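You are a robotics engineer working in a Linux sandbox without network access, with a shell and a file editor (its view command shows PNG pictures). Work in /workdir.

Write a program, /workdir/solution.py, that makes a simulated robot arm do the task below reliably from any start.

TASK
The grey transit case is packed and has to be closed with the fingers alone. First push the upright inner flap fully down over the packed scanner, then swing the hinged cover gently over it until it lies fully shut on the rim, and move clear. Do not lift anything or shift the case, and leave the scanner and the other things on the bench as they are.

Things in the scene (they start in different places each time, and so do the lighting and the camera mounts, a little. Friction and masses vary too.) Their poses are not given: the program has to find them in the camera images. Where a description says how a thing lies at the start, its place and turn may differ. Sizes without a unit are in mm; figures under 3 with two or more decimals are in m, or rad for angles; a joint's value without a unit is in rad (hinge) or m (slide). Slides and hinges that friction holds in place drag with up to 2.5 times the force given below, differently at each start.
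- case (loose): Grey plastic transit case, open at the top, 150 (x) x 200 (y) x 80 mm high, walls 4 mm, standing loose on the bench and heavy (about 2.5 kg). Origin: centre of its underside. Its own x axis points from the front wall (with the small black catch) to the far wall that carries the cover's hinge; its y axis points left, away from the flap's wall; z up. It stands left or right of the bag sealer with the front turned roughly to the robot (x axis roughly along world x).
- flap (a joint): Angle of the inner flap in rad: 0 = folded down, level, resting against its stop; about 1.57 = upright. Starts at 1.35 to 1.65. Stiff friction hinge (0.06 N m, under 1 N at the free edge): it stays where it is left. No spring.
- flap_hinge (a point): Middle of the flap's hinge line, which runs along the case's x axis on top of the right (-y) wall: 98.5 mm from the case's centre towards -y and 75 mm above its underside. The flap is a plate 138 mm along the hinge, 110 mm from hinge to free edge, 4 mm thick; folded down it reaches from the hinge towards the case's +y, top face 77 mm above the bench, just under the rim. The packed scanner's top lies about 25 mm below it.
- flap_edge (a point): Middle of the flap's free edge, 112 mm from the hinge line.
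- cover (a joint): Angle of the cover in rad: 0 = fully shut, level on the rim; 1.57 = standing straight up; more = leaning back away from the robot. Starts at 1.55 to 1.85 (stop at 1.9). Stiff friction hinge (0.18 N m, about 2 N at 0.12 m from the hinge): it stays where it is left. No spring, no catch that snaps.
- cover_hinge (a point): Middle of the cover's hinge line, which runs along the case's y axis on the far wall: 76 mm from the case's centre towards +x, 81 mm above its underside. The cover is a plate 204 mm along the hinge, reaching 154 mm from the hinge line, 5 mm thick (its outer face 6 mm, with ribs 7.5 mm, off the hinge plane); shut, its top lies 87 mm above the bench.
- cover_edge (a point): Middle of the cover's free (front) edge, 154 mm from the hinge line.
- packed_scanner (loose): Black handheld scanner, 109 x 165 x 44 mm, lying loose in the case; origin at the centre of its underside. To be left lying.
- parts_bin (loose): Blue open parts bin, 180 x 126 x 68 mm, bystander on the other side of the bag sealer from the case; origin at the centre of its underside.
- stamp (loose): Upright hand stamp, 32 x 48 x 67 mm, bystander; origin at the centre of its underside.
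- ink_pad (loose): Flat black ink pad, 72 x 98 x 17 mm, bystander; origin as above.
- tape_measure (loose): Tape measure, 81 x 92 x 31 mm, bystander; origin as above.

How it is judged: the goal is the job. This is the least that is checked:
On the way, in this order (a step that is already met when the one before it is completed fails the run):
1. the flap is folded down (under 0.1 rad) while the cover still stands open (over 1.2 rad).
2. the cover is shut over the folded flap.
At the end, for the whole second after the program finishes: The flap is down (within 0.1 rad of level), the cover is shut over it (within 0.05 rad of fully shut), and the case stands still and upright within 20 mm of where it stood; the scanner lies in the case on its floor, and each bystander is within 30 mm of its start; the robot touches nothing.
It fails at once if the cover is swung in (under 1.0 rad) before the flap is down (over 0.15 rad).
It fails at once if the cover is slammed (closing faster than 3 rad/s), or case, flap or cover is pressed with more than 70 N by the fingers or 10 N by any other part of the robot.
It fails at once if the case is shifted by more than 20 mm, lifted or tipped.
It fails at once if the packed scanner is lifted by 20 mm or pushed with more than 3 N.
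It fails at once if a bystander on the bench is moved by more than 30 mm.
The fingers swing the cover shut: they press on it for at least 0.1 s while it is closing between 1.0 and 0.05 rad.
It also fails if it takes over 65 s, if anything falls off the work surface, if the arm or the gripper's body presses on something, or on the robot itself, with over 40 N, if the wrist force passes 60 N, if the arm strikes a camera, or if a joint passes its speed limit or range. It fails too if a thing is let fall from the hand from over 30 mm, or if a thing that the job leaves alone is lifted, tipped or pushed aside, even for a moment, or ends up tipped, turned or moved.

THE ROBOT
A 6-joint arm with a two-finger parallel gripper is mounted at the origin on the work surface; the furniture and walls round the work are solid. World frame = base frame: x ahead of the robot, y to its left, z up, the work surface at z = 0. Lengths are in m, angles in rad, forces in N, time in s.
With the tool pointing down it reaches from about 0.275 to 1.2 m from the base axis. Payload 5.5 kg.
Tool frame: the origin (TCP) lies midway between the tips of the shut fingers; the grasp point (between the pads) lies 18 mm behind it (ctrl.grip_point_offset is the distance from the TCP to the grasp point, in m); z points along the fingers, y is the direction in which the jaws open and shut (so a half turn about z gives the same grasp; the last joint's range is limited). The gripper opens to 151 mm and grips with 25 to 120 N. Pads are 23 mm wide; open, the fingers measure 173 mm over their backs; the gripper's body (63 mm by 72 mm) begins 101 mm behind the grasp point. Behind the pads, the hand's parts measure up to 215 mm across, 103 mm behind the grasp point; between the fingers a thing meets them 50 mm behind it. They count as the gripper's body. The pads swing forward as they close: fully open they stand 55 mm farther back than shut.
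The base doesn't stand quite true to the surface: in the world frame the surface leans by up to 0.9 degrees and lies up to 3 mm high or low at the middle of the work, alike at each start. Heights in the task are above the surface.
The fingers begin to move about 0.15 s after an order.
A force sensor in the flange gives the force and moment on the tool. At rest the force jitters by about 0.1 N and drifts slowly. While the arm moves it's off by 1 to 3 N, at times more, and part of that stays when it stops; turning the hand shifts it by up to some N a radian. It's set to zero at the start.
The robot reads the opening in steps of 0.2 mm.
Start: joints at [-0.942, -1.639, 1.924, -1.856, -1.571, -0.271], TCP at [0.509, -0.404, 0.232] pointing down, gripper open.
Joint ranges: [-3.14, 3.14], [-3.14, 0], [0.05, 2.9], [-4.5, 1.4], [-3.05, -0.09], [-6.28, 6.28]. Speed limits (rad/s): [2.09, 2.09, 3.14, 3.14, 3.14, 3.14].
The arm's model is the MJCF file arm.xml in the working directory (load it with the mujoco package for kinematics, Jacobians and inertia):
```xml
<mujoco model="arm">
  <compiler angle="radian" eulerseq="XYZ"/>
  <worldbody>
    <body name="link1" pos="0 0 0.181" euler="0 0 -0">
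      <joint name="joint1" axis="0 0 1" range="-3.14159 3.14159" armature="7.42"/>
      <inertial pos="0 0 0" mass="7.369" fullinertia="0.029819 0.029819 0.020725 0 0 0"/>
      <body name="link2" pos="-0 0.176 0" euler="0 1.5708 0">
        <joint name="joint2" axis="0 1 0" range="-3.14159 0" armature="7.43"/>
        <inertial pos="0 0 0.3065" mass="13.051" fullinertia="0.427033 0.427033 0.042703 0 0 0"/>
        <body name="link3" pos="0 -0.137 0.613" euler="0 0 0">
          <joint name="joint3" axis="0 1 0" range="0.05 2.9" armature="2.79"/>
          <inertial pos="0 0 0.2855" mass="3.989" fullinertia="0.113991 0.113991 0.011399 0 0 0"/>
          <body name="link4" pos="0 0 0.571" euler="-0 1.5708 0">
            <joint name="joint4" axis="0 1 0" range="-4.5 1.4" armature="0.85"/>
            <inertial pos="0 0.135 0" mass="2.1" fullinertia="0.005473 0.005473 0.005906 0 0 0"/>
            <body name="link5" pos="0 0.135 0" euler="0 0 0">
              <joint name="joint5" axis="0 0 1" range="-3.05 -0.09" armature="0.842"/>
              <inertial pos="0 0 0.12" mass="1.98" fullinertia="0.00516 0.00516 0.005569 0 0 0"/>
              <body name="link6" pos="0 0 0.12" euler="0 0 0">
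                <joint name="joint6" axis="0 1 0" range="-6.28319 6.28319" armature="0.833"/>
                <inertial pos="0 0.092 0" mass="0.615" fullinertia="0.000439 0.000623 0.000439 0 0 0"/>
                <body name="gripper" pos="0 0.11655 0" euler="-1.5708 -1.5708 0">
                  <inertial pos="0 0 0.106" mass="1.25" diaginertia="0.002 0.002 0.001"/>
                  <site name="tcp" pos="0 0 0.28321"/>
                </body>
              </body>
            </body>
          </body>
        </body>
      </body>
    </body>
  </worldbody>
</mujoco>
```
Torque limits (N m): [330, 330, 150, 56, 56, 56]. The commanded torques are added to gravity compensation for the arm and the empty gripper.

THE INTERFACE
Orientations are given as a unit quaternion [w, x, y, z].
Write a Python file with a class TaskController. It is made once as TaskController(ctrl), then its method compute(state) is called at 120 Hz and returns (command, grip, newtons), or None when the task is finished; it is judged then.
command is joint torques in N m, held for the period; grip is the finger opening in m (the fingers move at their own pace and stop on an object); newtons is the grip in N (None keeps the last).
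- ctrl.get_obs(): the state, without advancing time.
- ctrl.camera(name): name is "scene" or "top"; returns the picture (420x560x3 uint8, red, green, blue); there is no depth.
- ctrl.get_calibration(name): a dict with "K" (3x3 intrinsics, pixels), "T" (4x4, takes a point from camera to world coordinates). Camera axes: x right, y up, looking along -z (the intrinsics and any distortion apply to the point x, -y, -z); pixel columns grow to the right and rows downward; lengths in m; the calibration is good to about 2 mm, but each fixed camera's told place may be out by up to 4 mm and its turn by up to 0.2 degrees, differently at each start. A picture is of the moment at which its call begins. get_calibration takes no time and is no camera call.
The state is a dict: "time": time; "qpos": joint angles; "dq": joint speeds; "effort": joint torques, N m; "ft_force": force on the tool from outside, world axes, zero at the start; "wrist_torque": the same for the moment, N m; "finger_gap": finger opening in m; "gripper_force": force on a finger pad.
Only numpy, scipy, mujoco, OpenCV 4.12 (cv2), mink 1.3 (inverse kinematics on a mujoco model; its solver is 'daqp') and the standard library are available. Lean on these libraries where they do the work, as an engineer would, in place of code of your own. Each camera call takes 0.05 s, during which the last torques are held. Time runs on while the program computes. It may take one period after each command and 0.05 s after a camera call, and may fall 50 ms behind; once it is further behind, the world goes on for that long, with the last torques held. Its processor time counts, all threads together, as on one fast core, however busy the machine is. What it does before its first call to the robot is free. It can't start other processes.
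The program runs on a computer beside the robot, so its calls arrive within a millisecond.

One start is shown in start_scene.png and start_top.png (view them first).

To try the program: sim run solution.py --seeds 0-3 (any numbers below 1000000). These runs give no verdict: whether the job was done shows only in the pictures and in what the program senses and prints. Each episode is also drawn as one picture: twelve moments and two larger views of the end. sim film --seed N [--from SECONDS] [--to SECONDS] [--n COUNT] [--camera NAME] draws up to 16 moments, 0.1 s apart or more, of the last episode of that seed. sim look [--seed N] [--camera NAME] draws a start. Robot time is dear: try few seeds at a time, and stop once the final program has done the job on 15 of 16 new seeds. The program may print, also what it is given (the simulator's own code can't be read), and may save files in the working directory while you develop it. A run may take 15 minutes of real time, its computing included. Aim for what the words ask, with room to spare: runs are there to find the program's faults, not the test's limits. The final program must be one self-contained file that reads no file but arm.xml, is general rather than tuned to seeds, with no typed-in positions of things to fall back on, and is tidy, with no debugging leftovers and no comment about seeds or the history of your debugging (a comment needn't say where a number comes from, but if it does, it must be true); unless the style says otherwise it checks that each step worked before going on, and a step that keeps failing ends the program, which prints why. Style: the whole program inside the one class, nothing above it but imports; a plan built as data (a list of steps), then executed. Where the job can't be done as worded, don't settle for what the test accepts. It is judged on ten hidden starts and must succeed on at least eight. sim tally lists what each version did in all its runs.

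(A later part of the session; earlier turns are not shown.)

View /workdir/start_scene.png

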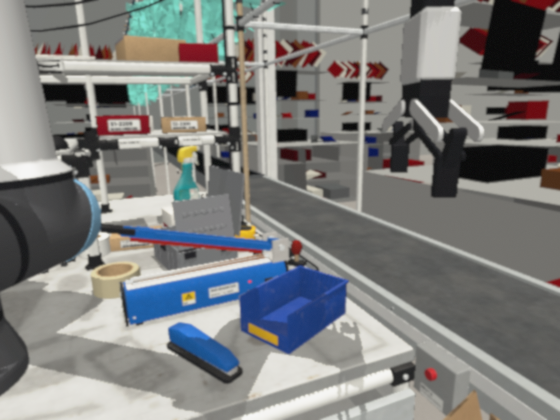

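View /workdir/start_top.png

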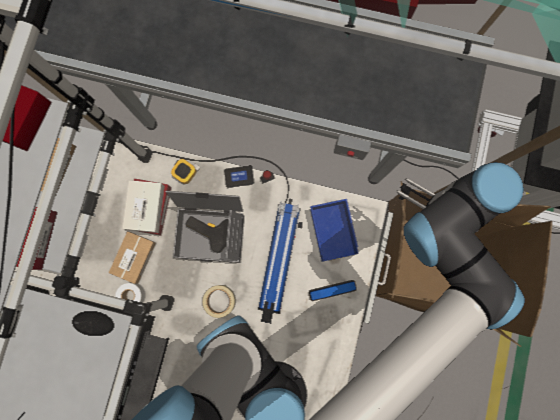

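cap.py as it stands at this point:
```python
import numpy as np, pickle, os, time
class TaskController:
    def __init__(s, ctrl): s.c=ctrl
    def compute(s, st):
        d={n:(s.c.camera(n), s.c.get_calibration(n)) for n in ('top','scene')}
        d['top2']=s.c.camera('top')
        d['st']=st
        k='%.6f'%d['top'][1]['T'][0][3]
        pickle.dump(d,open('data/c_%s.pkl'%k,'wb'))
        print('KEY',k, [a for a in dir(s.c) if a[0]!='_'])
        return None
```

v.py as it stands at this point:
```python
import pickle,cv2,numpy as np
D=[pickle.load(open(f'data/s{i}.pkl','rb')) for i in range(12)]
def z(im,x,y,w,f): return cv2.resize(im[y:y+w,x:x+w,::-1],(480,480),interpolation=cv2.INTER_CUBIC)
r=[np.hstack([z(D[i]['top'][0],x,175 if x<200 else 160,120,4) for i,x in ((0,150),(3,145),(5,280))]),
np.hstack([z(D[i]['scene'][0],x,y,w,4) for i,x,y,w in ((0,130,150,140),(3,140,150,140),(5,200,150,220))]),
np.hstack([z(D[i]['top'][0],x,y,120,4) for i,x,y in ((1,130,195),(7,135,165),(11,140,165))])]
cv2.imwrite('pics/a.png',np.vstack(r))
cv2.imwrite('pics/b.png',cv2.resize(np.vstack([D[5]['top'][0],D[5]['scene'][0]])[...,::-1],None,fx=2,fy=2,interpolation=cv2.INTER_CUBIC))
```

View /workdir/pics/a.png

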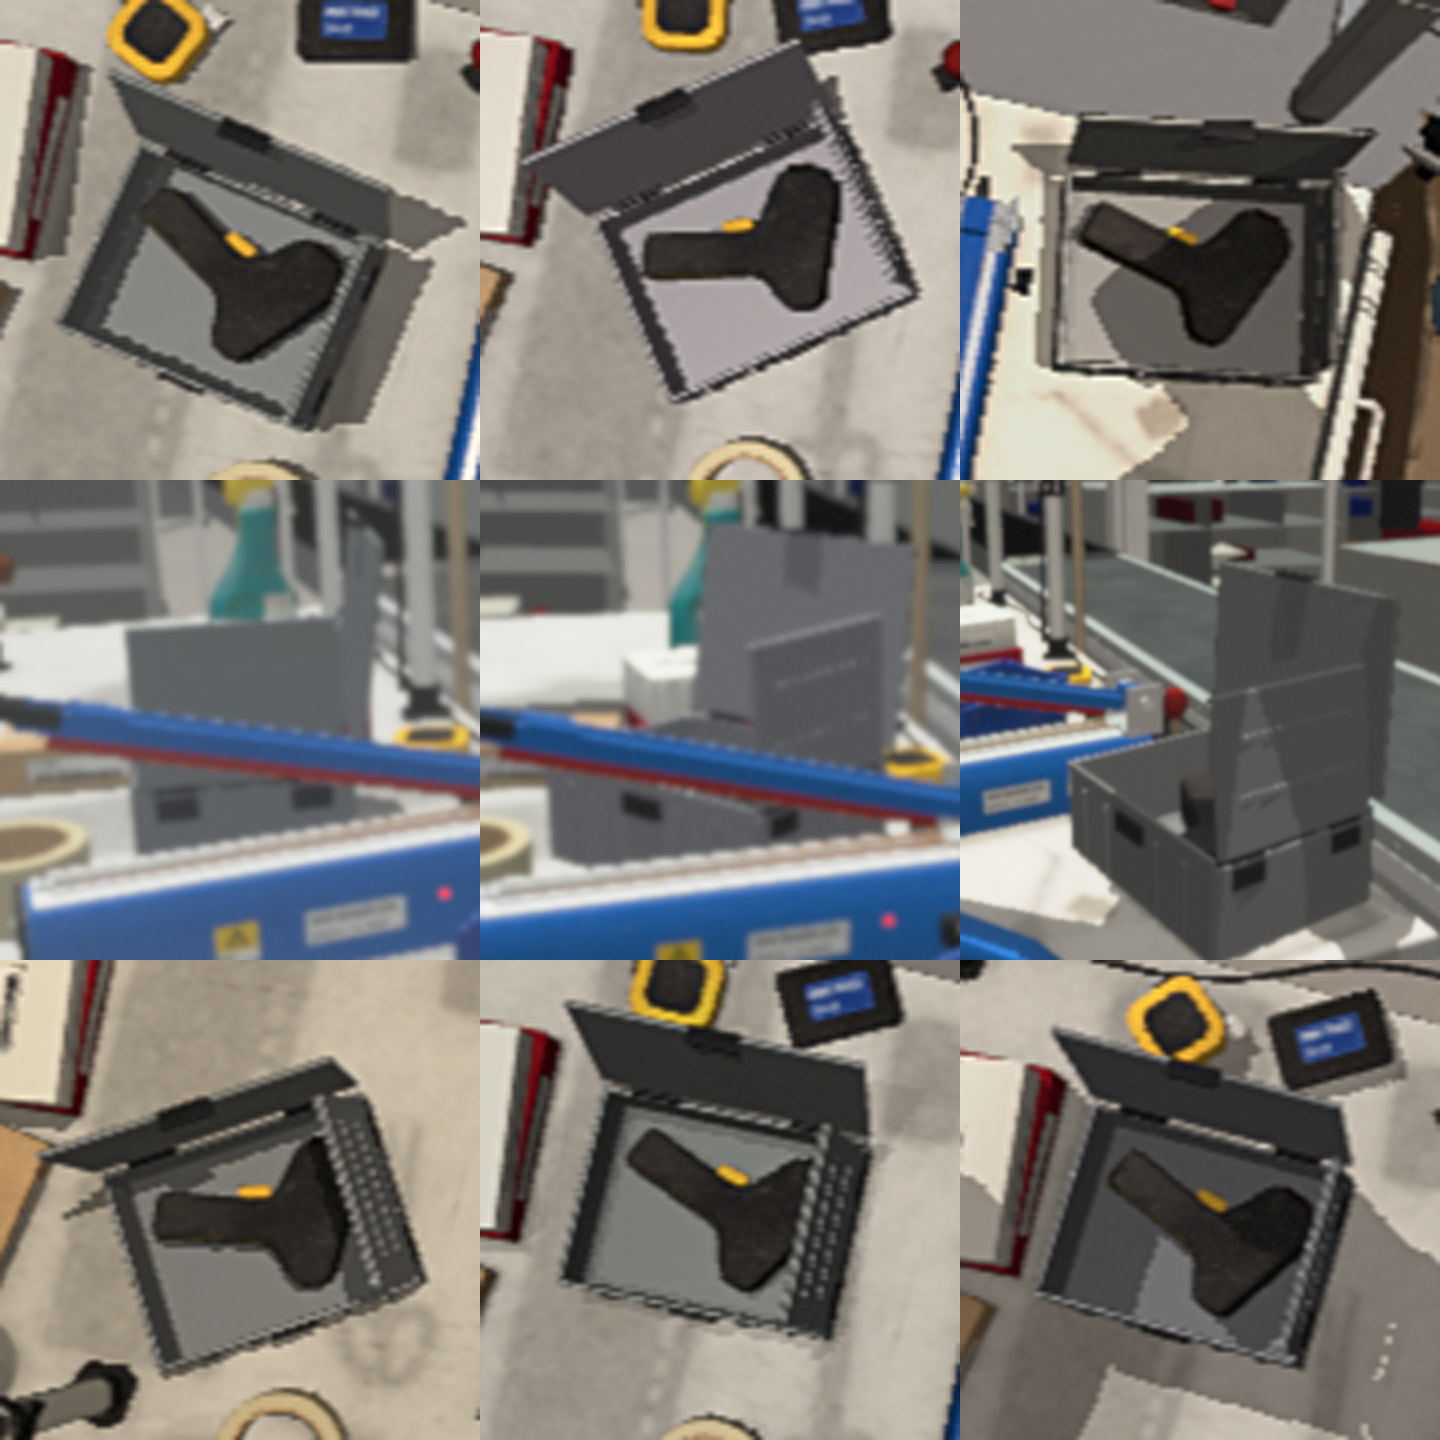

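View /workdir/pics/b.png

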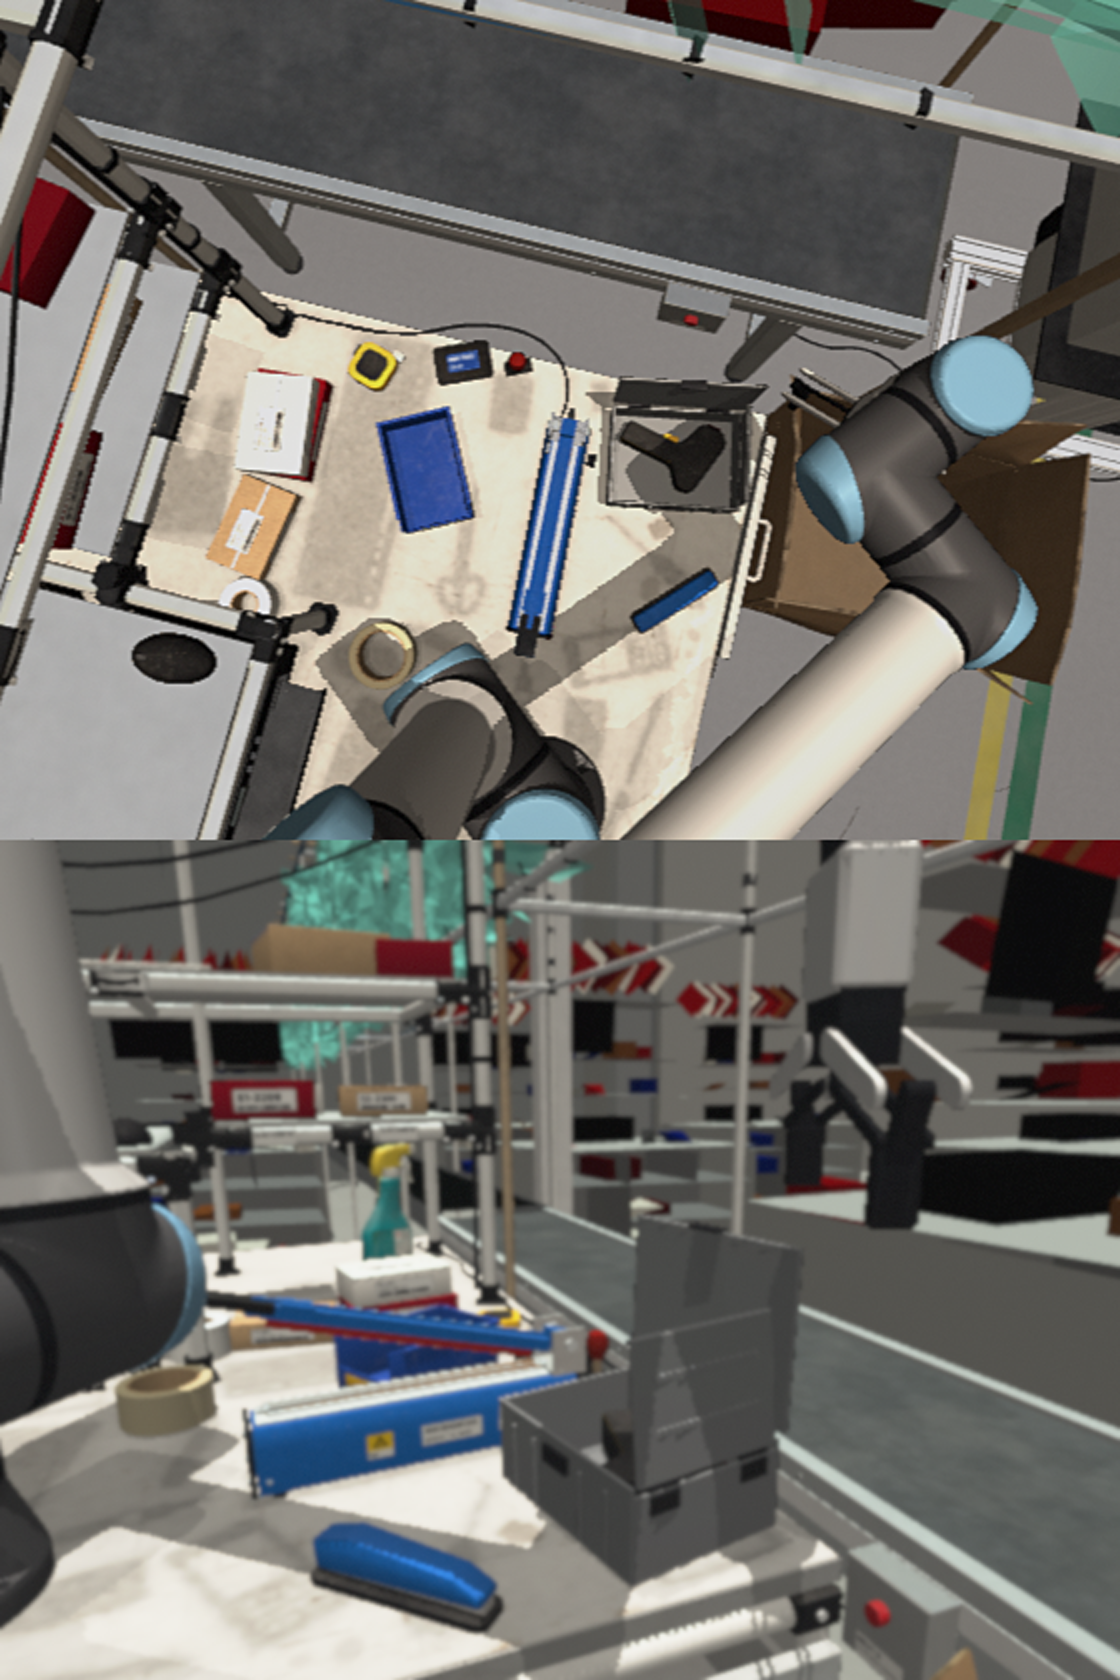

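```bash
cd /workdir; sim run cap.py --seeds 12-29 > cap.log; i=12; for k in $(grep KEY cap.log | awk '{print $2}'); do mv data/c_$k.pkl data/s$i.pkl; i=$((i+1)); done
cat > vis.py <<'E'
import cv2, mujoco, numpy as np
from scipy.ndimage import map_coordinates, maximum_filter
class V:
    CASE_HALF = np.array([0.075, 0.100])
    RIM, WALL = 0.080, 0.004
    FLAP = dict(name="flap", hinge=np.array([0.0, -0.0985, 0.075]), reach=np.array([0.0, 1.0, 0.0]), length=0.112, half_width=0.069, face=0.002)
    COVER = dict(name="cover", hinge=np.array([0.076, 0.0, 0.081]), reach=np.array([-1.0, 0.0, 0.0]), length=0.154, half_width=0.102, face=0.006)
    UP = np.array([0.0, 0.0, 1.0])
#BEGIN
    @staticmethod
    def to_world(pose, points):
        """Case-frame points (n, 3) in the world, for one or many poses (..., [x, y, yaw])."""
        x, y, yaw = (np.asarray(pose)[..., i, None] for i in range(3))
        px, py, pz = np.moveaxis(points, -1, 0)
        c, s = np.cos(yaw), np.sin(yaw)
        return np.stack(np.broadcast_arrays(x + c * px - s * py, y + s * px + c * py, pz), -1)

    @staticmethod
    def project(view, points):
        local = (points - view["T"][:3, 3]) @ view["T"][:3, :3] * [1, -1, -1]
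        pixels = local @ view["K"].T
        return pixels[..., :2] / pixels[..., 2:]

    def take_view(self):
        """The top picture as calibration, log brightness, its gradient and colourfulness."""
        picture = self.ctrl.camera("top").astype(np.float32)
        view = {key: np.asarray(self.ctrl.get_calibration("top")[key]) for key in "KT"}
        picture *= picture.mean() / np.float32(cv2.mean(picture)[:3])
        level = np.log(cv2.GaussianBlur(cv2.cvtColor(picture, cv2.COLOR_RGB2GRAY), (0, 0), 0.7) + 15)
        view["level"] = level
        view["du"] = cv2.Sobel(level, -1, 1, 0, scale=1 / 8)
        view["dv"] = cv2.Sobel(level, -1, 0, 1, scale=1 / 8)
        view["colour"] = np.float32(cv2.cvtColor(picture + 15, cv2.COLOR_RGB2HSV)[..., 1] > 0.3)
        return view

    def outline(self, cover, shut):
        """Edges seen from above, (poses, edges, 2 ends, 3), each with its darker side on the left."""
        def loop(half, z):
            corners = np.c_[half * [[1, 1], [-1, 1], [-1, -1], [1, -1]], [z] * 4]
            return np.stack([corners, np.roll(corners, -1, 0)], 1)

        lid = self.COVER
        if shut:
            edges = loop(np.array([lid["length"] / 2, lid["half_width"]]), lid["hinge"][2] + lid["face"])
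            return np.broadcast_to(edges, (len(cover), *edges.shape))
        rim = loop(self.CASE_HALF, self.RIM)[:3]
        floor = loop(self.CASE_HALF - self.WALL, self.WALL)[[0, 3], ::-1]
        body = np.broadcast_to(np.r_[rim, floor], (len(cover), 5, 2, 3))
        span = lid["length"] * (np.outer(np.cos(cover), lid["reach"]) + np.outer(np.sin(cover), self.UP))
        root = np.broadcast_to(lid["hinge"] - lid["reach"] * lid["face"] / 2, span.shape)
        side = np.array([0.0, lid["half_width"], 0.0])
        chain = np.stack([root - side, root - side + span, root + side + span, root + side], 1)
        return np.concatenate([body, np.stack([chain[:, :-1], chain[:, 1:]], 2)], 1)

    def match(self, view, poses, shut):
        """Support (at most 1) that the picture's edges give each pose [x, y, yaw, cover angle]."""
        edges = self.outline(poses[:, 3], shut)
        ends = self.project(view, self.to_world(poses, edges.reshape(len(poses), -1, 3)))
        start, along = ends[:, 0::2, None], (ends[:, 1::2] - ends[:, 0::2])[:, :, None]
        length = np.linalg.norm(along, axis=-1) + 1e-9
        pixels = np.float32(start + along * np.linspace(0.04, 0.96, 20)[:, None])
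        du, dv = (cv2.remap(view[key], pixels.reshape(len(poses), -1, 2), None, cv2.INTER_LINEAR)
                  .reshape(pixels.shape[:3]) for key in ("du", "dv"))
        across = (dv * along[..., 0] - du * along[..., 1]) / length
        lengthwise = (du * along[..., 0] + dv * along[..., 1]) / length
        support = np.tanh(np.maximum(across - np.abs(lengthwise), 0) / 0.15)
        return (support.mean(2) * length[..., 0]).sum(1) / length.sum((1, 2))

    def refine(self, view, pose, shut):
        """Cross-entropy search round a pose; returns (support, pose)."""
        spread = np.array([0.008, 0.008, 0.05, 0.12])
        for _ in range(10):
            poses = pose + spread * self.rng.standard_normal((160, 4))
            poses[0] = pose
            poses[:, 3] = np.clip(poses[:, 3], 1.45, 1.95)
            support = self.match(view, poses, shut)
            best = np.argsort(-support)[:12]
            pose, spread = poses[best[0]], 0.35 * spread + 0.6 * poses[best].std(0)
            yield
        return support[best[0]], pose

    def candidates(self, view):
        """Rough poses of dark, colourless, case-sized rectangles anywhere within the arm's reach."""
        cell = 0.005
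        x, y = np.meshgrid(np.arange(0.15, 1.05, cell), np.arange(-0.65, 0.65, cell), indexing="ij")
        pixels = np.float32(self.project(view, np.stack([x, y, np.full_like(x, self.RIM)], -1)))
        level, colour = (cv2.remap(view[key], pixels, None, cv2.INTER_LINEAR, borderMode=cv2.BORDER_REPLICATE)
                         for key in ("level", "colour"))
        slope_x, slope_y = np.gradient(level)
        grey = np.clip(1 - 2 * cv2.blur(colour, (28, 22)), 0, 1)
        offsets = np.stack(np.mgrid[-27:28, -27:28], -1) * cell
        yaws = np.arange(-0.75, 0.76, 0.05)
        scores = []
        for yaw in yaws:
            sides = []
            for k in range(4):
                c, s = float(np.cos(yaw + k * np.pi / 2)), float(np.sin(yaw + k * np.pi / 2))
                depth, width = np.roll(self.CASE_HALF, k)
                strip = np.exp(-((offsets @ [c, s] - depth) / cell) ** 2) * (np.abs(offsets @ [-s, c]) < width)
                across = slope_x * c + slope_y * s
                # The far wall is seen against the cover, which may be lighter or darker.
                step = (np.abs(across) if k == 0 else across) - np.abs(slope_y * c - slope_x * s)
                sides.append(cv2.filter2D(np.clip(step / 0.2, 0, 1), -1, np.float32(strip / strip.sum())))
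            scores.append(grey * np.mean(np.sqrt(np.abs(sides)), 0))
            yield
        score, turn = np.max(scores, 0), yaws[np.argmax(scores, 0)]
        peaks = np.flatnonzero(score == maximum_filter(score, 5))
        peaks = peaks[np.argsort(-score.flat[peaks])[:10]]
        return [np.array([x.flat[i], y.flat[i], turn.flat[i], 1.7]) for i in peaks]
#END
E
cat > tv.py <<'E'
import pickle,cv2,numpy as np,time,sys
from vis import V
np.set_printoptions(precision=3,suppress=True,linewidth=200)
cv2.setNumThreads(1)
def run(g):
    try:
        while 1: next(g)
    except StopIteration as e: return e.value
class C:
    def __init__(s,d): s.d=d
    def camera(s,n): return s.d[n][0]
    def get_calibration(s,n): return s.d[n][1]
T=[]
for i in range(30):
    d=pickle.load(open(f'data/s{i}.pkl','rb')); v=V(); v.ctrl=C(d); v.rng=np.random.default_rng(0)
    t=time.time(); w=v.take_view(); t0=time.time(); c=run(v.candidates(w)); t1=time.time()
    r=[run(v.refine(w,p,False)) for p in c]; k=int(np.argmax([a[0] for a in r])); s,p=r[k]
    near=[a[0] for a in r if .008<np.linalg.norm(a[1][:2]-p[:2])<.05]; far=[a[0] for a in r if np.linalg.norm(a[1][:2]-p[:2])>=.05]
    print(i,k,'%.2f near %.2f far %.2f'%(s,max(near+[0]),max(far+[0])),p,c[k]-p,'%.3f %.2f %.2f'%(t0-t,t1-t0,time.time()-t1))
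    e=v.project(w,v.to_world(p,v.outline(p[3:],False).reshape(-1,3)))
    o=(v.project(w,np.r_[p[:2],.1])-[55,62]).astype(int); f=3
    im=cv2.resize(d['top'][0][o[1]:o[1]+110,o[0]:o[0]+110,::-1],None,fx=f,fy=f,interpolation=cv2.INTER_CUBIC)
    for a,b in (((e-o+.5)*f-.5)*16).astype(int).reshape(-1,2,2): cv2.line(im,tuple(a),tuple(b),(0,255,0),1,cv2.LINE_AA,4)
    cv2.putText(im,str(i),(5,20),0,.7,(0,0,255),2); T.append(im)
cv2.imwrite('pics/a.png',np.vstack([np.hstack(T[i:i+6]) for i in range(0,30,6)]))
d=pickle.load(open('data/s5.pkl','rb'))
def P(c): return c['K']@np.diag([1,-1,-1])@np.linalg.inv(c['T'])[:3]
for n,a,b in (('handle',(262,326),(104,229)),('arm front',(265,312),(138,234)),('back',(284,211),(285,243)),('post',(133,327),(85,160))):
    X=cv2.triangulatePoints(P(d['top'][1]),P(d['scene'][1]),np.float64(a),np.float64(b)); print(n,(X[:3]/X[3]).T)
E
python3 tv.py
```

View /workdir/pics/a.png

```text
0 9 0.66 near 0.45 far 0.43 [ 0.468  0.197 -0.382  1.707] [ 0.012  0.023 -0.018 -0.007] 0.010 0.33 0.16
1 0 0.75 near 0.57 far 0.39 [0.391 0.209 0.303 1.629] [-0.001 -0.004 -0.003  0.071] 0.006 0.33 0.14
2 0 0.68 near 0.48 far 0.46 [ 0.491  0.205 -0.303  1.733] [ 0.004 -0.005  0.003 -0.033] 0.005 0.32 0.16
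3 0 0.75 near 0.00 far 0.37 [0.472 0.167 0.411 1.753] [-0.002 -0.002 -0.011 -0.053] 0.006 0.31 0.14
4 0 0.88 near 0.61 far 0.48 [ 0.512  0.162 -0.21   1.648] [-0.002 -0.002  0.01   0.052] 0.006 0.32 0.15
5 7 0.65 near 0.00 far 0.36 [ 0.507 -0.214 -0.072  1.629] [ 0.043 -0.006 -0.028  0.071] 0.005 0.34 0.14
6 0 0.65 near 0.45 far 0.43 [ 0.455  0.147 -0.11   1.683] [-0.01  -0.002  0.01   0.017] 0.005 0.31 0.15
7 0 0.79 near 0.00 far 0.47 [ 0.503  0.199 -0.223  1.764] [-0.003 -0.004  0.023 -0.064] 0.005 0.32 0.16
8 0 0.80 near 0.61 far 0.35 [0.46  0.185 0.34  1.607] [-0.005 -0.005  0.01   0.093] 0.005 0.32 0.14
9 0 0.73 near 0.48 far 0.36 [0.454 0.188 0.189 1.739] [-0.004 -0.003  0.011 -0.039] 0.006 0.31 0.14
10 0 0.69 near 0.49 far 0.38 [ 0.52   0.175 -0.288  1.649] [-0.005 -0.    -0.012  0.051] 0.006 0.31 0.14
11 0 0.64 near 0.52 far 0.40 [ 0.507  0.21  -0.25   1.702] [-0.002  0.    -0.    -0.002] 0.005 0.31 0.14
12 2 0.70 near 0.52 far 0.34 [ 0.446 -0.186 -0.338  1.616] [-0.011 -0.029  0.088  0.084] 0.005 0.31 0.14
13 0 0.69 near 0.53 far 0.38 [0.482 0.193 0.326 1.673] [-0.002 -0.003  0.024  0.027] 0.005 0.31 0.14
14 0 0.65 near 0.00 far 0.46 [ 0.522  0.198 -0.275  1.579] [ 0.003 -0.003 -0.025  0.121] 0.006 0.32 0.14
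15 0 0.76 near 0.56 far 0.37 [ 0.475  0.176 -0.396  1.686] [-0.    -0.001 -0.004  0.014] 0.005 0.31 0.14
16 3 0.54 near 0.47 far 0.44 [ 0.479 -0.201 -0.189  1.628] [-0.004  0.001 -0.011  0.072] 0.006 0.31 0.14
17 0 0.74 near 0.49 far 0.37 [ 0.474  0.182 -0.025  1.853] [ 0.001 -0.002 -0.025 -0.153] 0.005 0.31 0.15
18 1 0.56 near 0.00 far 0.48 [ 0.446 -0.203 -0.304  1.803] [-0.006 -0.012  0.004 -0.103] 0.006 0.35 0.16
19 0 0.78 near 0.00 far 0.38 [0.407 0.184 0.259 1.604] [-0.002 -0.004 -0.009  0.096] 0.007 0.33 0.14
20 5 0.45 near 0.41 far 0.36 [ 0.487 -0.207  0.004  1.791] [-0.002  0.002 -0.004 -0.091] 0.005 0.32 0.15
21 4 0.64 near 0.49 far 0.36 [ 0.489  0.156 -0.245  1.777] [ 0.006  0.029 -0.005 -0.077] 0.005 0.31 0.14
22 0 0.74 near 0.46 far 0.38 [0.486 0.193 0.192 1.761] [-0.006 -0.003  0.008 -0.061] 0.005 0.32 0.15
23 0 0.53 near 0.00 far 0.43 [ 0.429  0.22  -0.172  1.7  ] [ 0.001  0.    -0.028  0.   ] 0.005 0.42 0.14
24 5 0.71 near 0.71 far 0.45 [ 0.401  0.2   -0.058  1.891] [-0.036 -0.    -0.042 -0.191] 0.006 0.31 0.14
25 0 0.58 near 0.00 far 0.40 [0.498 0.203 0.1   1.575] [-0.003 -0.003  0.     0.125] 0.005 0.31 0.14
26 3 0.67 near 0.39 far 0.40 [0.495 0.17  0.336 1.771] [ 0.005 -0.025  0.014 -0.071] 0.005 0.31 0.14
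27 0 0.66 near 0.42 far 0.42 [ 0.537  0.162 -0.405  1.753] [-0.007  0.003  0.005 -0.053] 0.005 0.31 0.14
28 0 0.64 near 0.56 far 0.39 [ 0.425  0.229 -0.088  1.589] [-0.015  0.001 -0.012  0.111] 0.006 0.30 0.14
29 0 0.75 near 0.57 far 0.39 [ 0.478  0.2   -0.036  1.731] [-0.003 -0.     0.036 -0.031] 0.006 0.31 0.14
handle [[0.236 0.02  0.184]]
arm front [[0.279 0.009 0.169]]
back [[ 0.565 -0.05   0.108]]
post [[0.261 0.34  0.279]]
```

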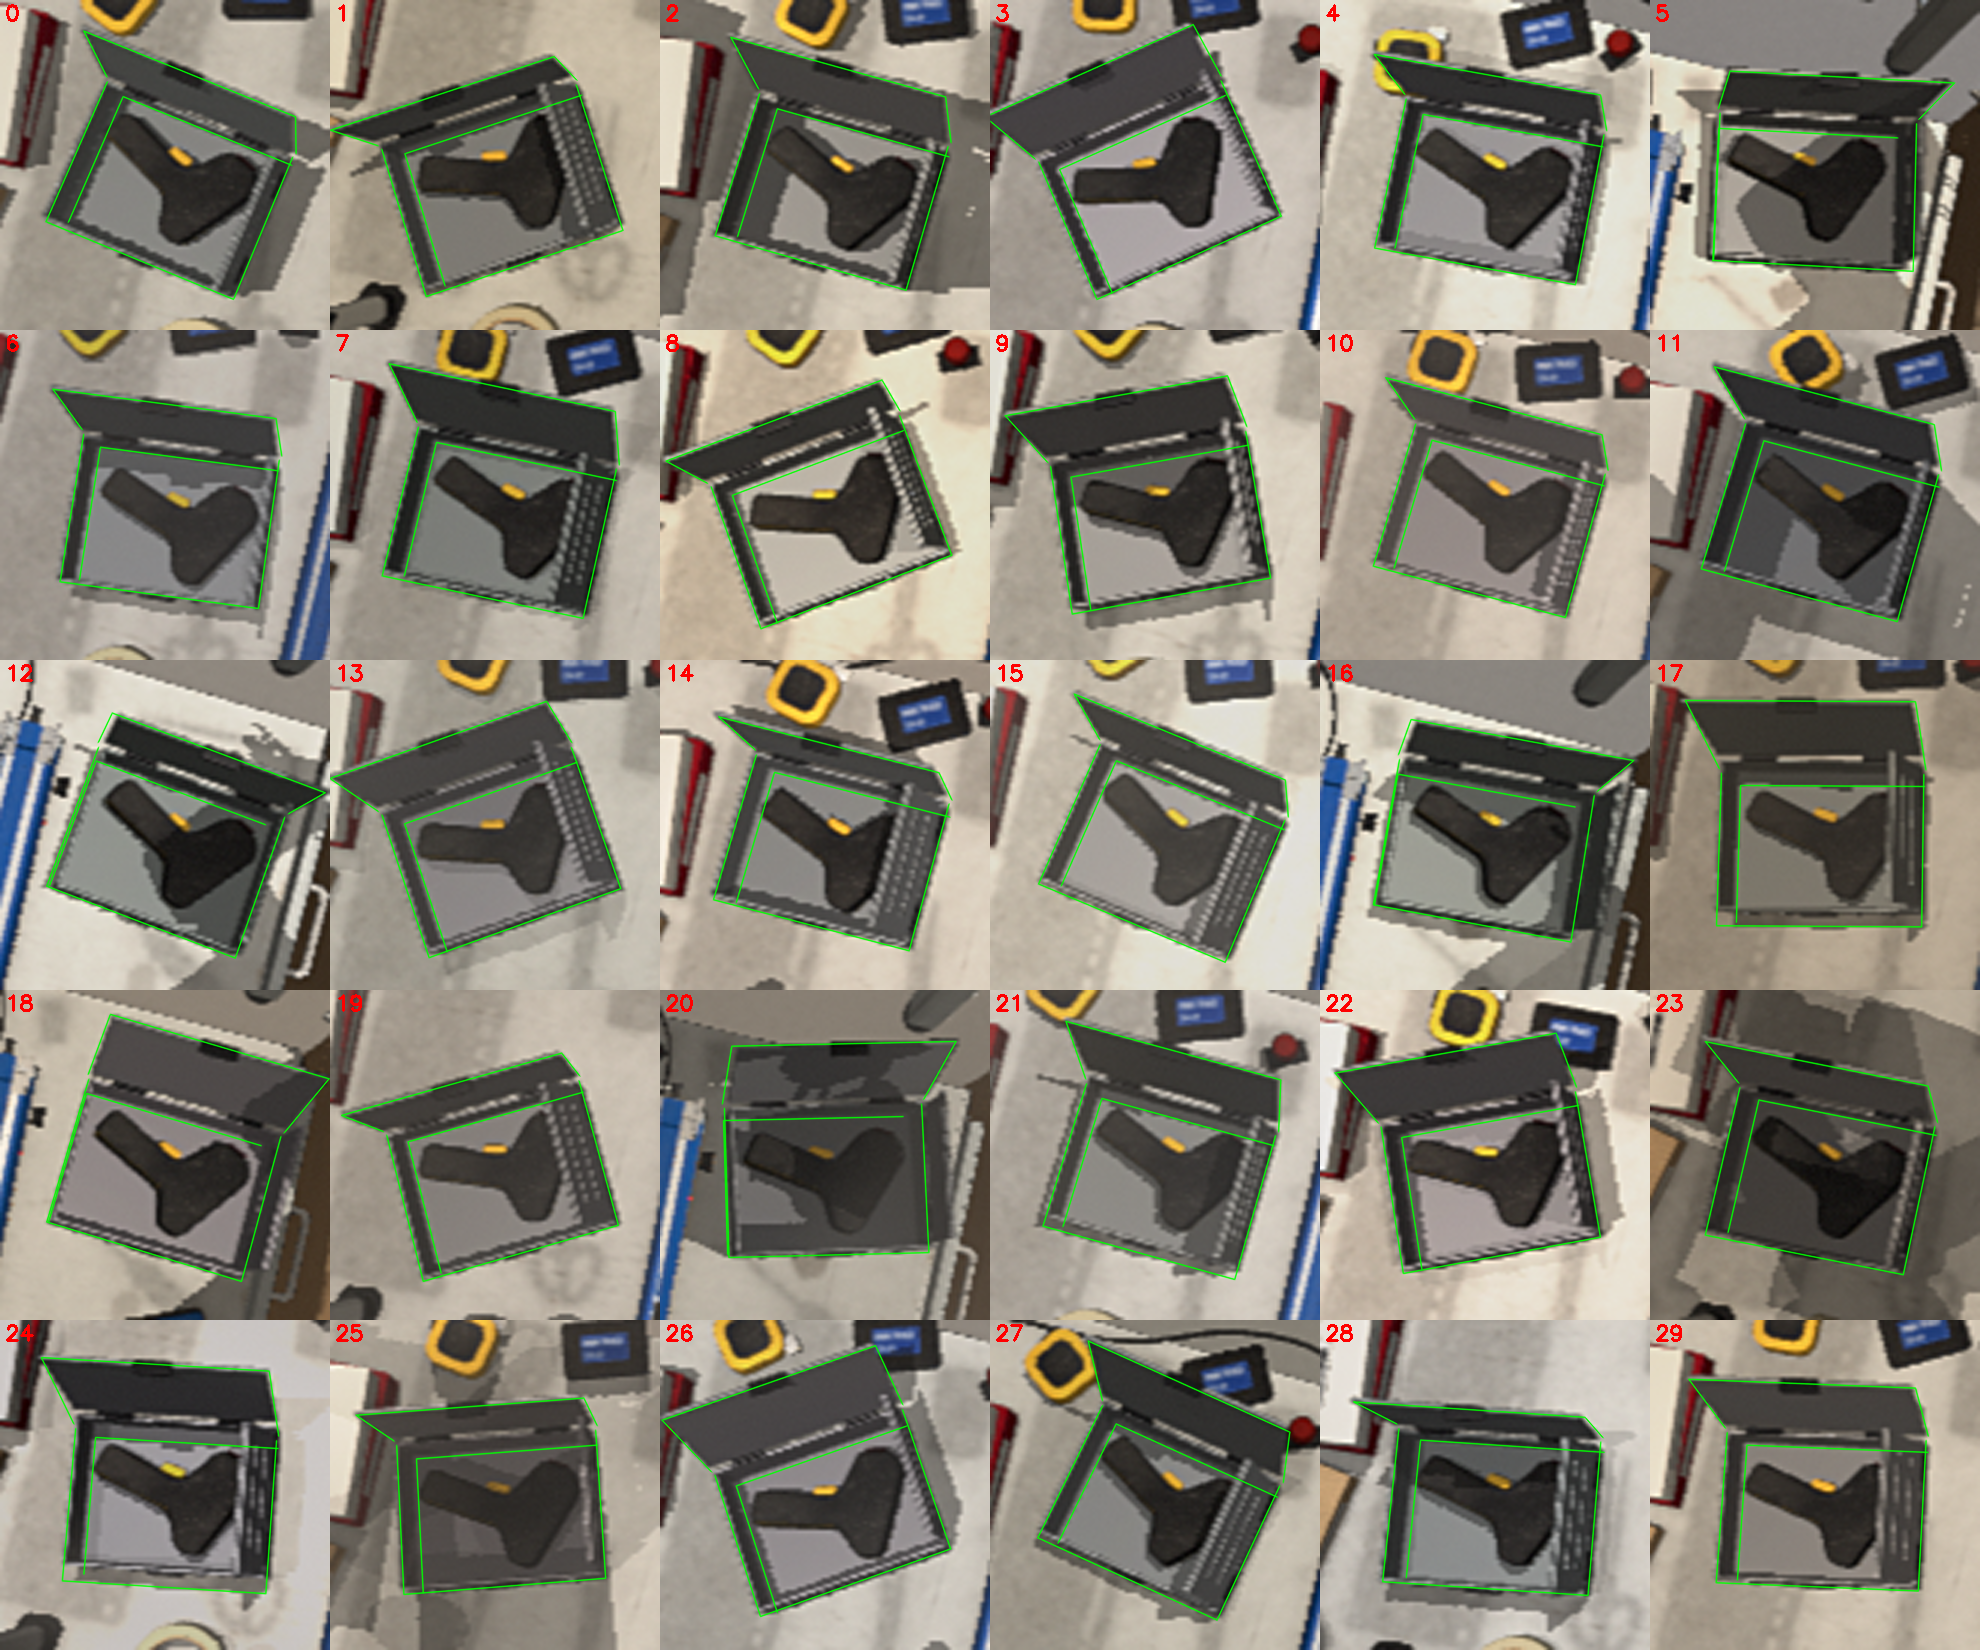

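```bash
cd /workdir; python3 - <<'E'
s=open('vis.py').read()
a=s.index('    def take_view'); 
s=s[:a]+'''    def take_view(self):
        """The top camera's calibration with its picture as log brightness and as HSV."""
        picture = self.ctrl.camera("top")
        calibration = self.ctrl.get_calibration("top")
        grey = np.float32(cv2.cvtColor(picture, cv2.COLOR_RGB2GRAY))
        return dict(K=np.asarray(calibration["K"]), T=np.asarray(calibration["T"]),
                    level=np.log(cv2.GaussianBlur(grey, (0, 0), 0.5) + 15),
                    hsv=cv2.cvtColor(picture, cv2.COLOR_RGB2HSV))

    def triggers(self, view):
        """World (x, y) of small yellow spots like the scanner's trigger, darkest surroundings first."""
        yellow = cv2.inRange(view["hsv"], (14, 105, 70), (36, 255, 255))
        _, _, stats, centres = cv2.connectedComponentsWithStats(yellow)
        eye, spots = view["T"][:3, 3], []
        for area, centre in zip(stats[1:, cv2.CC_STAT_AREA], centres[1:]):
            if not 5 <= area <= 70:
                continue
            patch = cv2.getRectSubPix(view["hsv"], (17, 17), tuple(centre))
            ray = view["T"][:3, :3] @ (np.linalg.solve(view["K"], [*centre, 1]) * [1, -1, -1])
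            place = (eye + ray * (self.SCANNER_TOP - eye[2]) / ray[2])[:2]
            if np.median(patch[..., 1]) < 80 and 0.275 < np.linalg.norm(place) < 1.0:
                spots.append((np.percentile(patch[..., 2], 25) / max(patch[8, 8, 2], 1), place))
        return [place for _, place in sorted(spots, key=lambda spot: spot[0])]

    def outline(self, cover, shut):
        """The case's lines seen from above for each cover angle, as (angles, lines, 2 ends, 3):
        steps in brightness (darker on their left) and thin bright ridges."""
        def loop(half, z):
            corners = np.c_[half * [[1, 1], [-1, 1], [-1, -1], [1, -1]], [z] * 4]
            sides = np.stack([corners, np.roll(corners, -1, 0)], 1)  # left, front, right, far
            return np.broadcast_to(sides, (len(cover), 4, 2, 3))

        lid = self.COVER
        if shut:
            top = loop(np.array([lid["length"] / 2, lid["half_width"]]), lid["hinge"][2] + lid["face"])
            return top, top[:, :0]
        rim = loop(self.CASE_HALF, self.RIM)[:, :3]
        rim_top = loop(self.CASE_HALF - self.WALL / 2, self.RIM)[:, [0, 1, 3]]
        floor = loop(self.CASE_HALF - self.WALL, self.WALL)[:, [0, 3], ::-1]
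        span = lid["length"] * (np.outer(np.cos(cover), lid["reach"]) + np.outer(np.sin(cover), self.UP))
        root = np.broadcast_to(lid["hinge"] - lid["reach"] * lid["face"] / 2, span.shape)
        side = np.array([0.0, lid["half_width"], 0.0])
        chain = np.stack([root - side, root - side + span, root + side + span, root + side], 1)
        return np.concatenate([rim, floor, np.stack([chain[:, :-1], chain[:, 1:]], 2)], 1), rim_top

    def match(self, view, poses, shut):
        """Support (0 to 1) that the picture gives each pose [x, y, yaw, cover angle]."""
        steps, ridges = self.outline(poses[:, 3], shut)
        lines = np.concatenate([steps, ridges], 1).reshape(len(poses), -1, 3)
        ends = np.float32(self.project(view, self.to_world(poses, lines)))
        start, along = ends[:, 0::2, None], (ends[:, 1::2] - ends[:, 0::2])[:, :, None]
        length = np.linalg.norm(along, axis=-1, keepdims=True) + 1e-6
        pixels = start + along * np.linspace(0.04, 0.96, 20, dtype=np.float32)[:, None]
        across = along[..., ::-1] * np.float32([-1, 1]) / length
        left, middle, right = (
            cv2.remap(view["level"], (pixels + shift * across).reshape(len(poses), -1, 2), None,
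                      cv2.INTER_LINEAR, borderMode=cv2.BORDER_REPLICATE).reshape(pixels.shape[:3])
            for shift in (-1.3, 0.0, 1.3))
        contrast = right - left
        contrast[:, steps.shape[1]:] = 2.5 * (middle - np.maximum(left, right))[:, steps.shape[1]:]
        support = np.tanh(np.maximum(contrast, 0) / 0.35).mean(2)
        return np.average(support, axis=1, weights=length[..., 0, 0])

    def best_poses(self, view, poses, count):
        """The best-supported poses of the open case, worked out a little in each period."""
        support = []
        for first in range(0, len(poses), 400):
            support.extend(self.match(view, poses[first:first + 400], shut=False))
            yield
        return poses[np.argsort(support)[::-1][:count]]

    def refine(self, view, pose, shut):
        """Cross-entropy search round a pose; returns (support, pose)."""
        spread = np.array([0.004, 0.004, 0.03, 0.05])
        for _ in range(7):
            poses = pose + spread * self.rng.standard_normal((200, 4))
            poses[0] = pose
            support = self.match(view, poses, shut)
            best = np.argsort(-support)[:12]
            pose, spread = poses[best[0]], 0.35 * spread + 0.6 * poses[best].std(0)
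            yield
        return support[best[0]], pose

    def fit_open_case(self, view, spot):
        """Grid search, then refinement, for an open case that holds the spot; returns (support, pose)."""
        grid = np.mgrid[-0.055:0.04:0.005, -0.05:0.051:0.005, -0.7:0.71:0.05].reshape(3, -1).T
        poses = np.c_[grid[:, :2] + spot, grid[:, 2], np.full(len(grid), 1.7)]
        poses = yield from self.best_poses(view, poses, 300)
        angles = np.linspace(1.52, 1.9, 14)
        poses = np.c_[np.repeat(poses[:, :3], len(angles), 0), np.tile(angles, len(poses))]
        fits = []
        for pose in (yield from self.best_poses(view, poses, 6)):
            fits.append((yield from self.refine(view, pose, shut=False)))
        return max(fits, key=lambda fit: fit[0])
#END
'''
s=s.replace("    UP =","    SCANNER_TOP = 0.048\n    UP =")
open('vis.py','w').write(s)
t=open('tv.py').read()
a=t.index("    t=time.time()"); b=t.index("    o=(v")
t=t[:a]+'''    w=v.take_view(); c=v.triggers(w); t=time.time(); r=[run(v.fit_open_case(w,q)) for q in c[:3]]; s,p=max(r,key=lambda a:a[0]); t=time.time()-t
    G=p+np.random.uniform(-1,1,(30000,4))*[.03,.03,.1,.2]; G=G[np.linalg.norm(G[:,:2]-p[:2],axis=1)>.009]
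    print(i,np.array([a[0] for a in r]),'rival %.2f'%v.match(w,G,False).max(),p,c[0]-p[:2],'%.2f'%t)
    e=v.project(w,v.to_world(p,v.outline(p[3:],False)[0].reshape(-1,3)))
'''+t[b:t.index("d=pickle.load(open('data/s5")]
open('tv.py','w').write(t)
E
python3 tv.py
```

View /workdir/pics/a.png

```text
0 [0.571 0.179 0.253] rival 0.40 [ 0.469  0.197 -0.379  1.704] [ 0.034 -0.005] 1.07
1 [0.567 0.233 0.285] rival 0.47 [0.391 0.21  0.311 1.63 ] [0.034 0.013] 0.91
2 [0.611 0.257 0.277] rival 0.44 [ 0.492  0.205 -0.299  1.731] [ 0.029 -0.007] 1.08
3 [0.586 0.252 0.277] rival 0.49 [0.475 0.169 0.412 1.726] [0.025 0.017] 0.95
4 [0.65  0.304 0.251] rival 0.48 [ 0.513  0.162 -0.215  1.642] [ 0.031 -0.001] 0.92
5 [0.546 0.237 0.209] rival 0.42 [ 0.507 -0.214 -0.073  1.632] [0.038 0.005] 0.98
6 [0.539 0.232 0.224] rival 0.46 [ 0.456  0.147 -0.113  1.675] [ 0.021 -0.004] 0.96
7 [0.665 0.252 0.195] rival 0.50 [ 0.506  0.198 -0.211  1.743] [ 0.03  -0.007] 1.05
8 [0.6   0.202 0.211] rival 0.50 [0.46  0.186 0.338 1.606] [0.029 0.01 ] 0.95
9 [0.587 0.258 0.221] rival 0.53 [0.462 0.19  0.196 1.688] [0.026 0.005] 0.95
10 [0.592 0.27  0.24 ] rival 0.40 [ 0.523  0.175 -0.29   1.631] [ 0.033 -0.005] 0.92
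11 [0.567 0.258 0.226] rival 0.40 [ 0.513  0.209 -0.251  1.665] [ 0.027 -0.005] 0.94
12 [0.535 0.233 0.216] rival 0.48 [ 0.444 -0.192 -0.322  1.616] [ 0.034 -0.011] 0.96
13 [0.56  0.237 0.343] rival 0.42 [0.486 0.194 0.324 1.644] [0.025 0.013] 0.97
14 [0.609 0.248 0.256] rival 0.45 [ 0.526  0.199 -0.273  1.56 ] [ 0.025 -0.002] 0.92
15 [0.576 0.272 0.337] rival 0.42 [ 0.475  0.177 -0.392  1.692] [ 0.037 -0.01 ] 0.99
16 [0.445 0.225 0.222] rival 0.41 [ 0.484 -0.208 -0.177  1.582] [ 0.029 -0.004] 0.93
17 [0.565 0.255 0.143] rival 0.51 [ 0.474  0.182 -0.03   1.857] [ 0.037 -0.001] 0.90
18 [0.542 0.209 0.229] rival 0.43 [ 0.45  -0.204 -0.299  1.758] [ 0.027 -0.01 ] 0.96
19 [0.674 0.252] rival 0.43 [0.409 0.185 0.264 1.591] [0.03  0.011] 0.62
20 [0.426 0.203 0.184] rival 0.36 [ 0.49  -0.214  0.025  1.771] [0.028 0.007] 0.95
21 [0.514 0.267 0.254] rival 0.49 [ 0.5    0.154 -0.25   1.706] [ 0.028 -0.006] 0.97
22 [0.588 0.235 0.245] rival 0.44 [0.485 0.193 0.194 1.759] [0.033 0.009] 0.93
23 [0.47  0.245 0.225] rival 0.37 [ 0.43   0.22  -0.178  1.694] [ 0.03  -0.003] 0.91
24 [0.614 0.294 0.242] rival 0.54 [ 0.416  0.2   -0.052  1.789] [0.025 0.003] 0.96
25 [0.497 0.2   0.114] rival 0.38 [0.503 0.204 0.103 1.547] [0.023 0.007] 0.95
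26 [0.63  0.179 0.238] rival 0.43 [0.5   0.172 0.324 1.737] [0.02 0.01] 0.94
27 [0.512 0.179 0.224] rival 0.48 [ 0.544  0.161 -0.404  1.713] [ 0.029 -0.006] 0.92
28 [0.561 0.22  0.24 ] rival 0.45 [ 0.426  0.23  -0.085  1.587] [ 0.031 -0.001] 0.92
29 [0.646 0.24  0.227] rival 0.44 [ 0.482  0.201 -0.031  1.707] [0.024 0.004] 0.88
```

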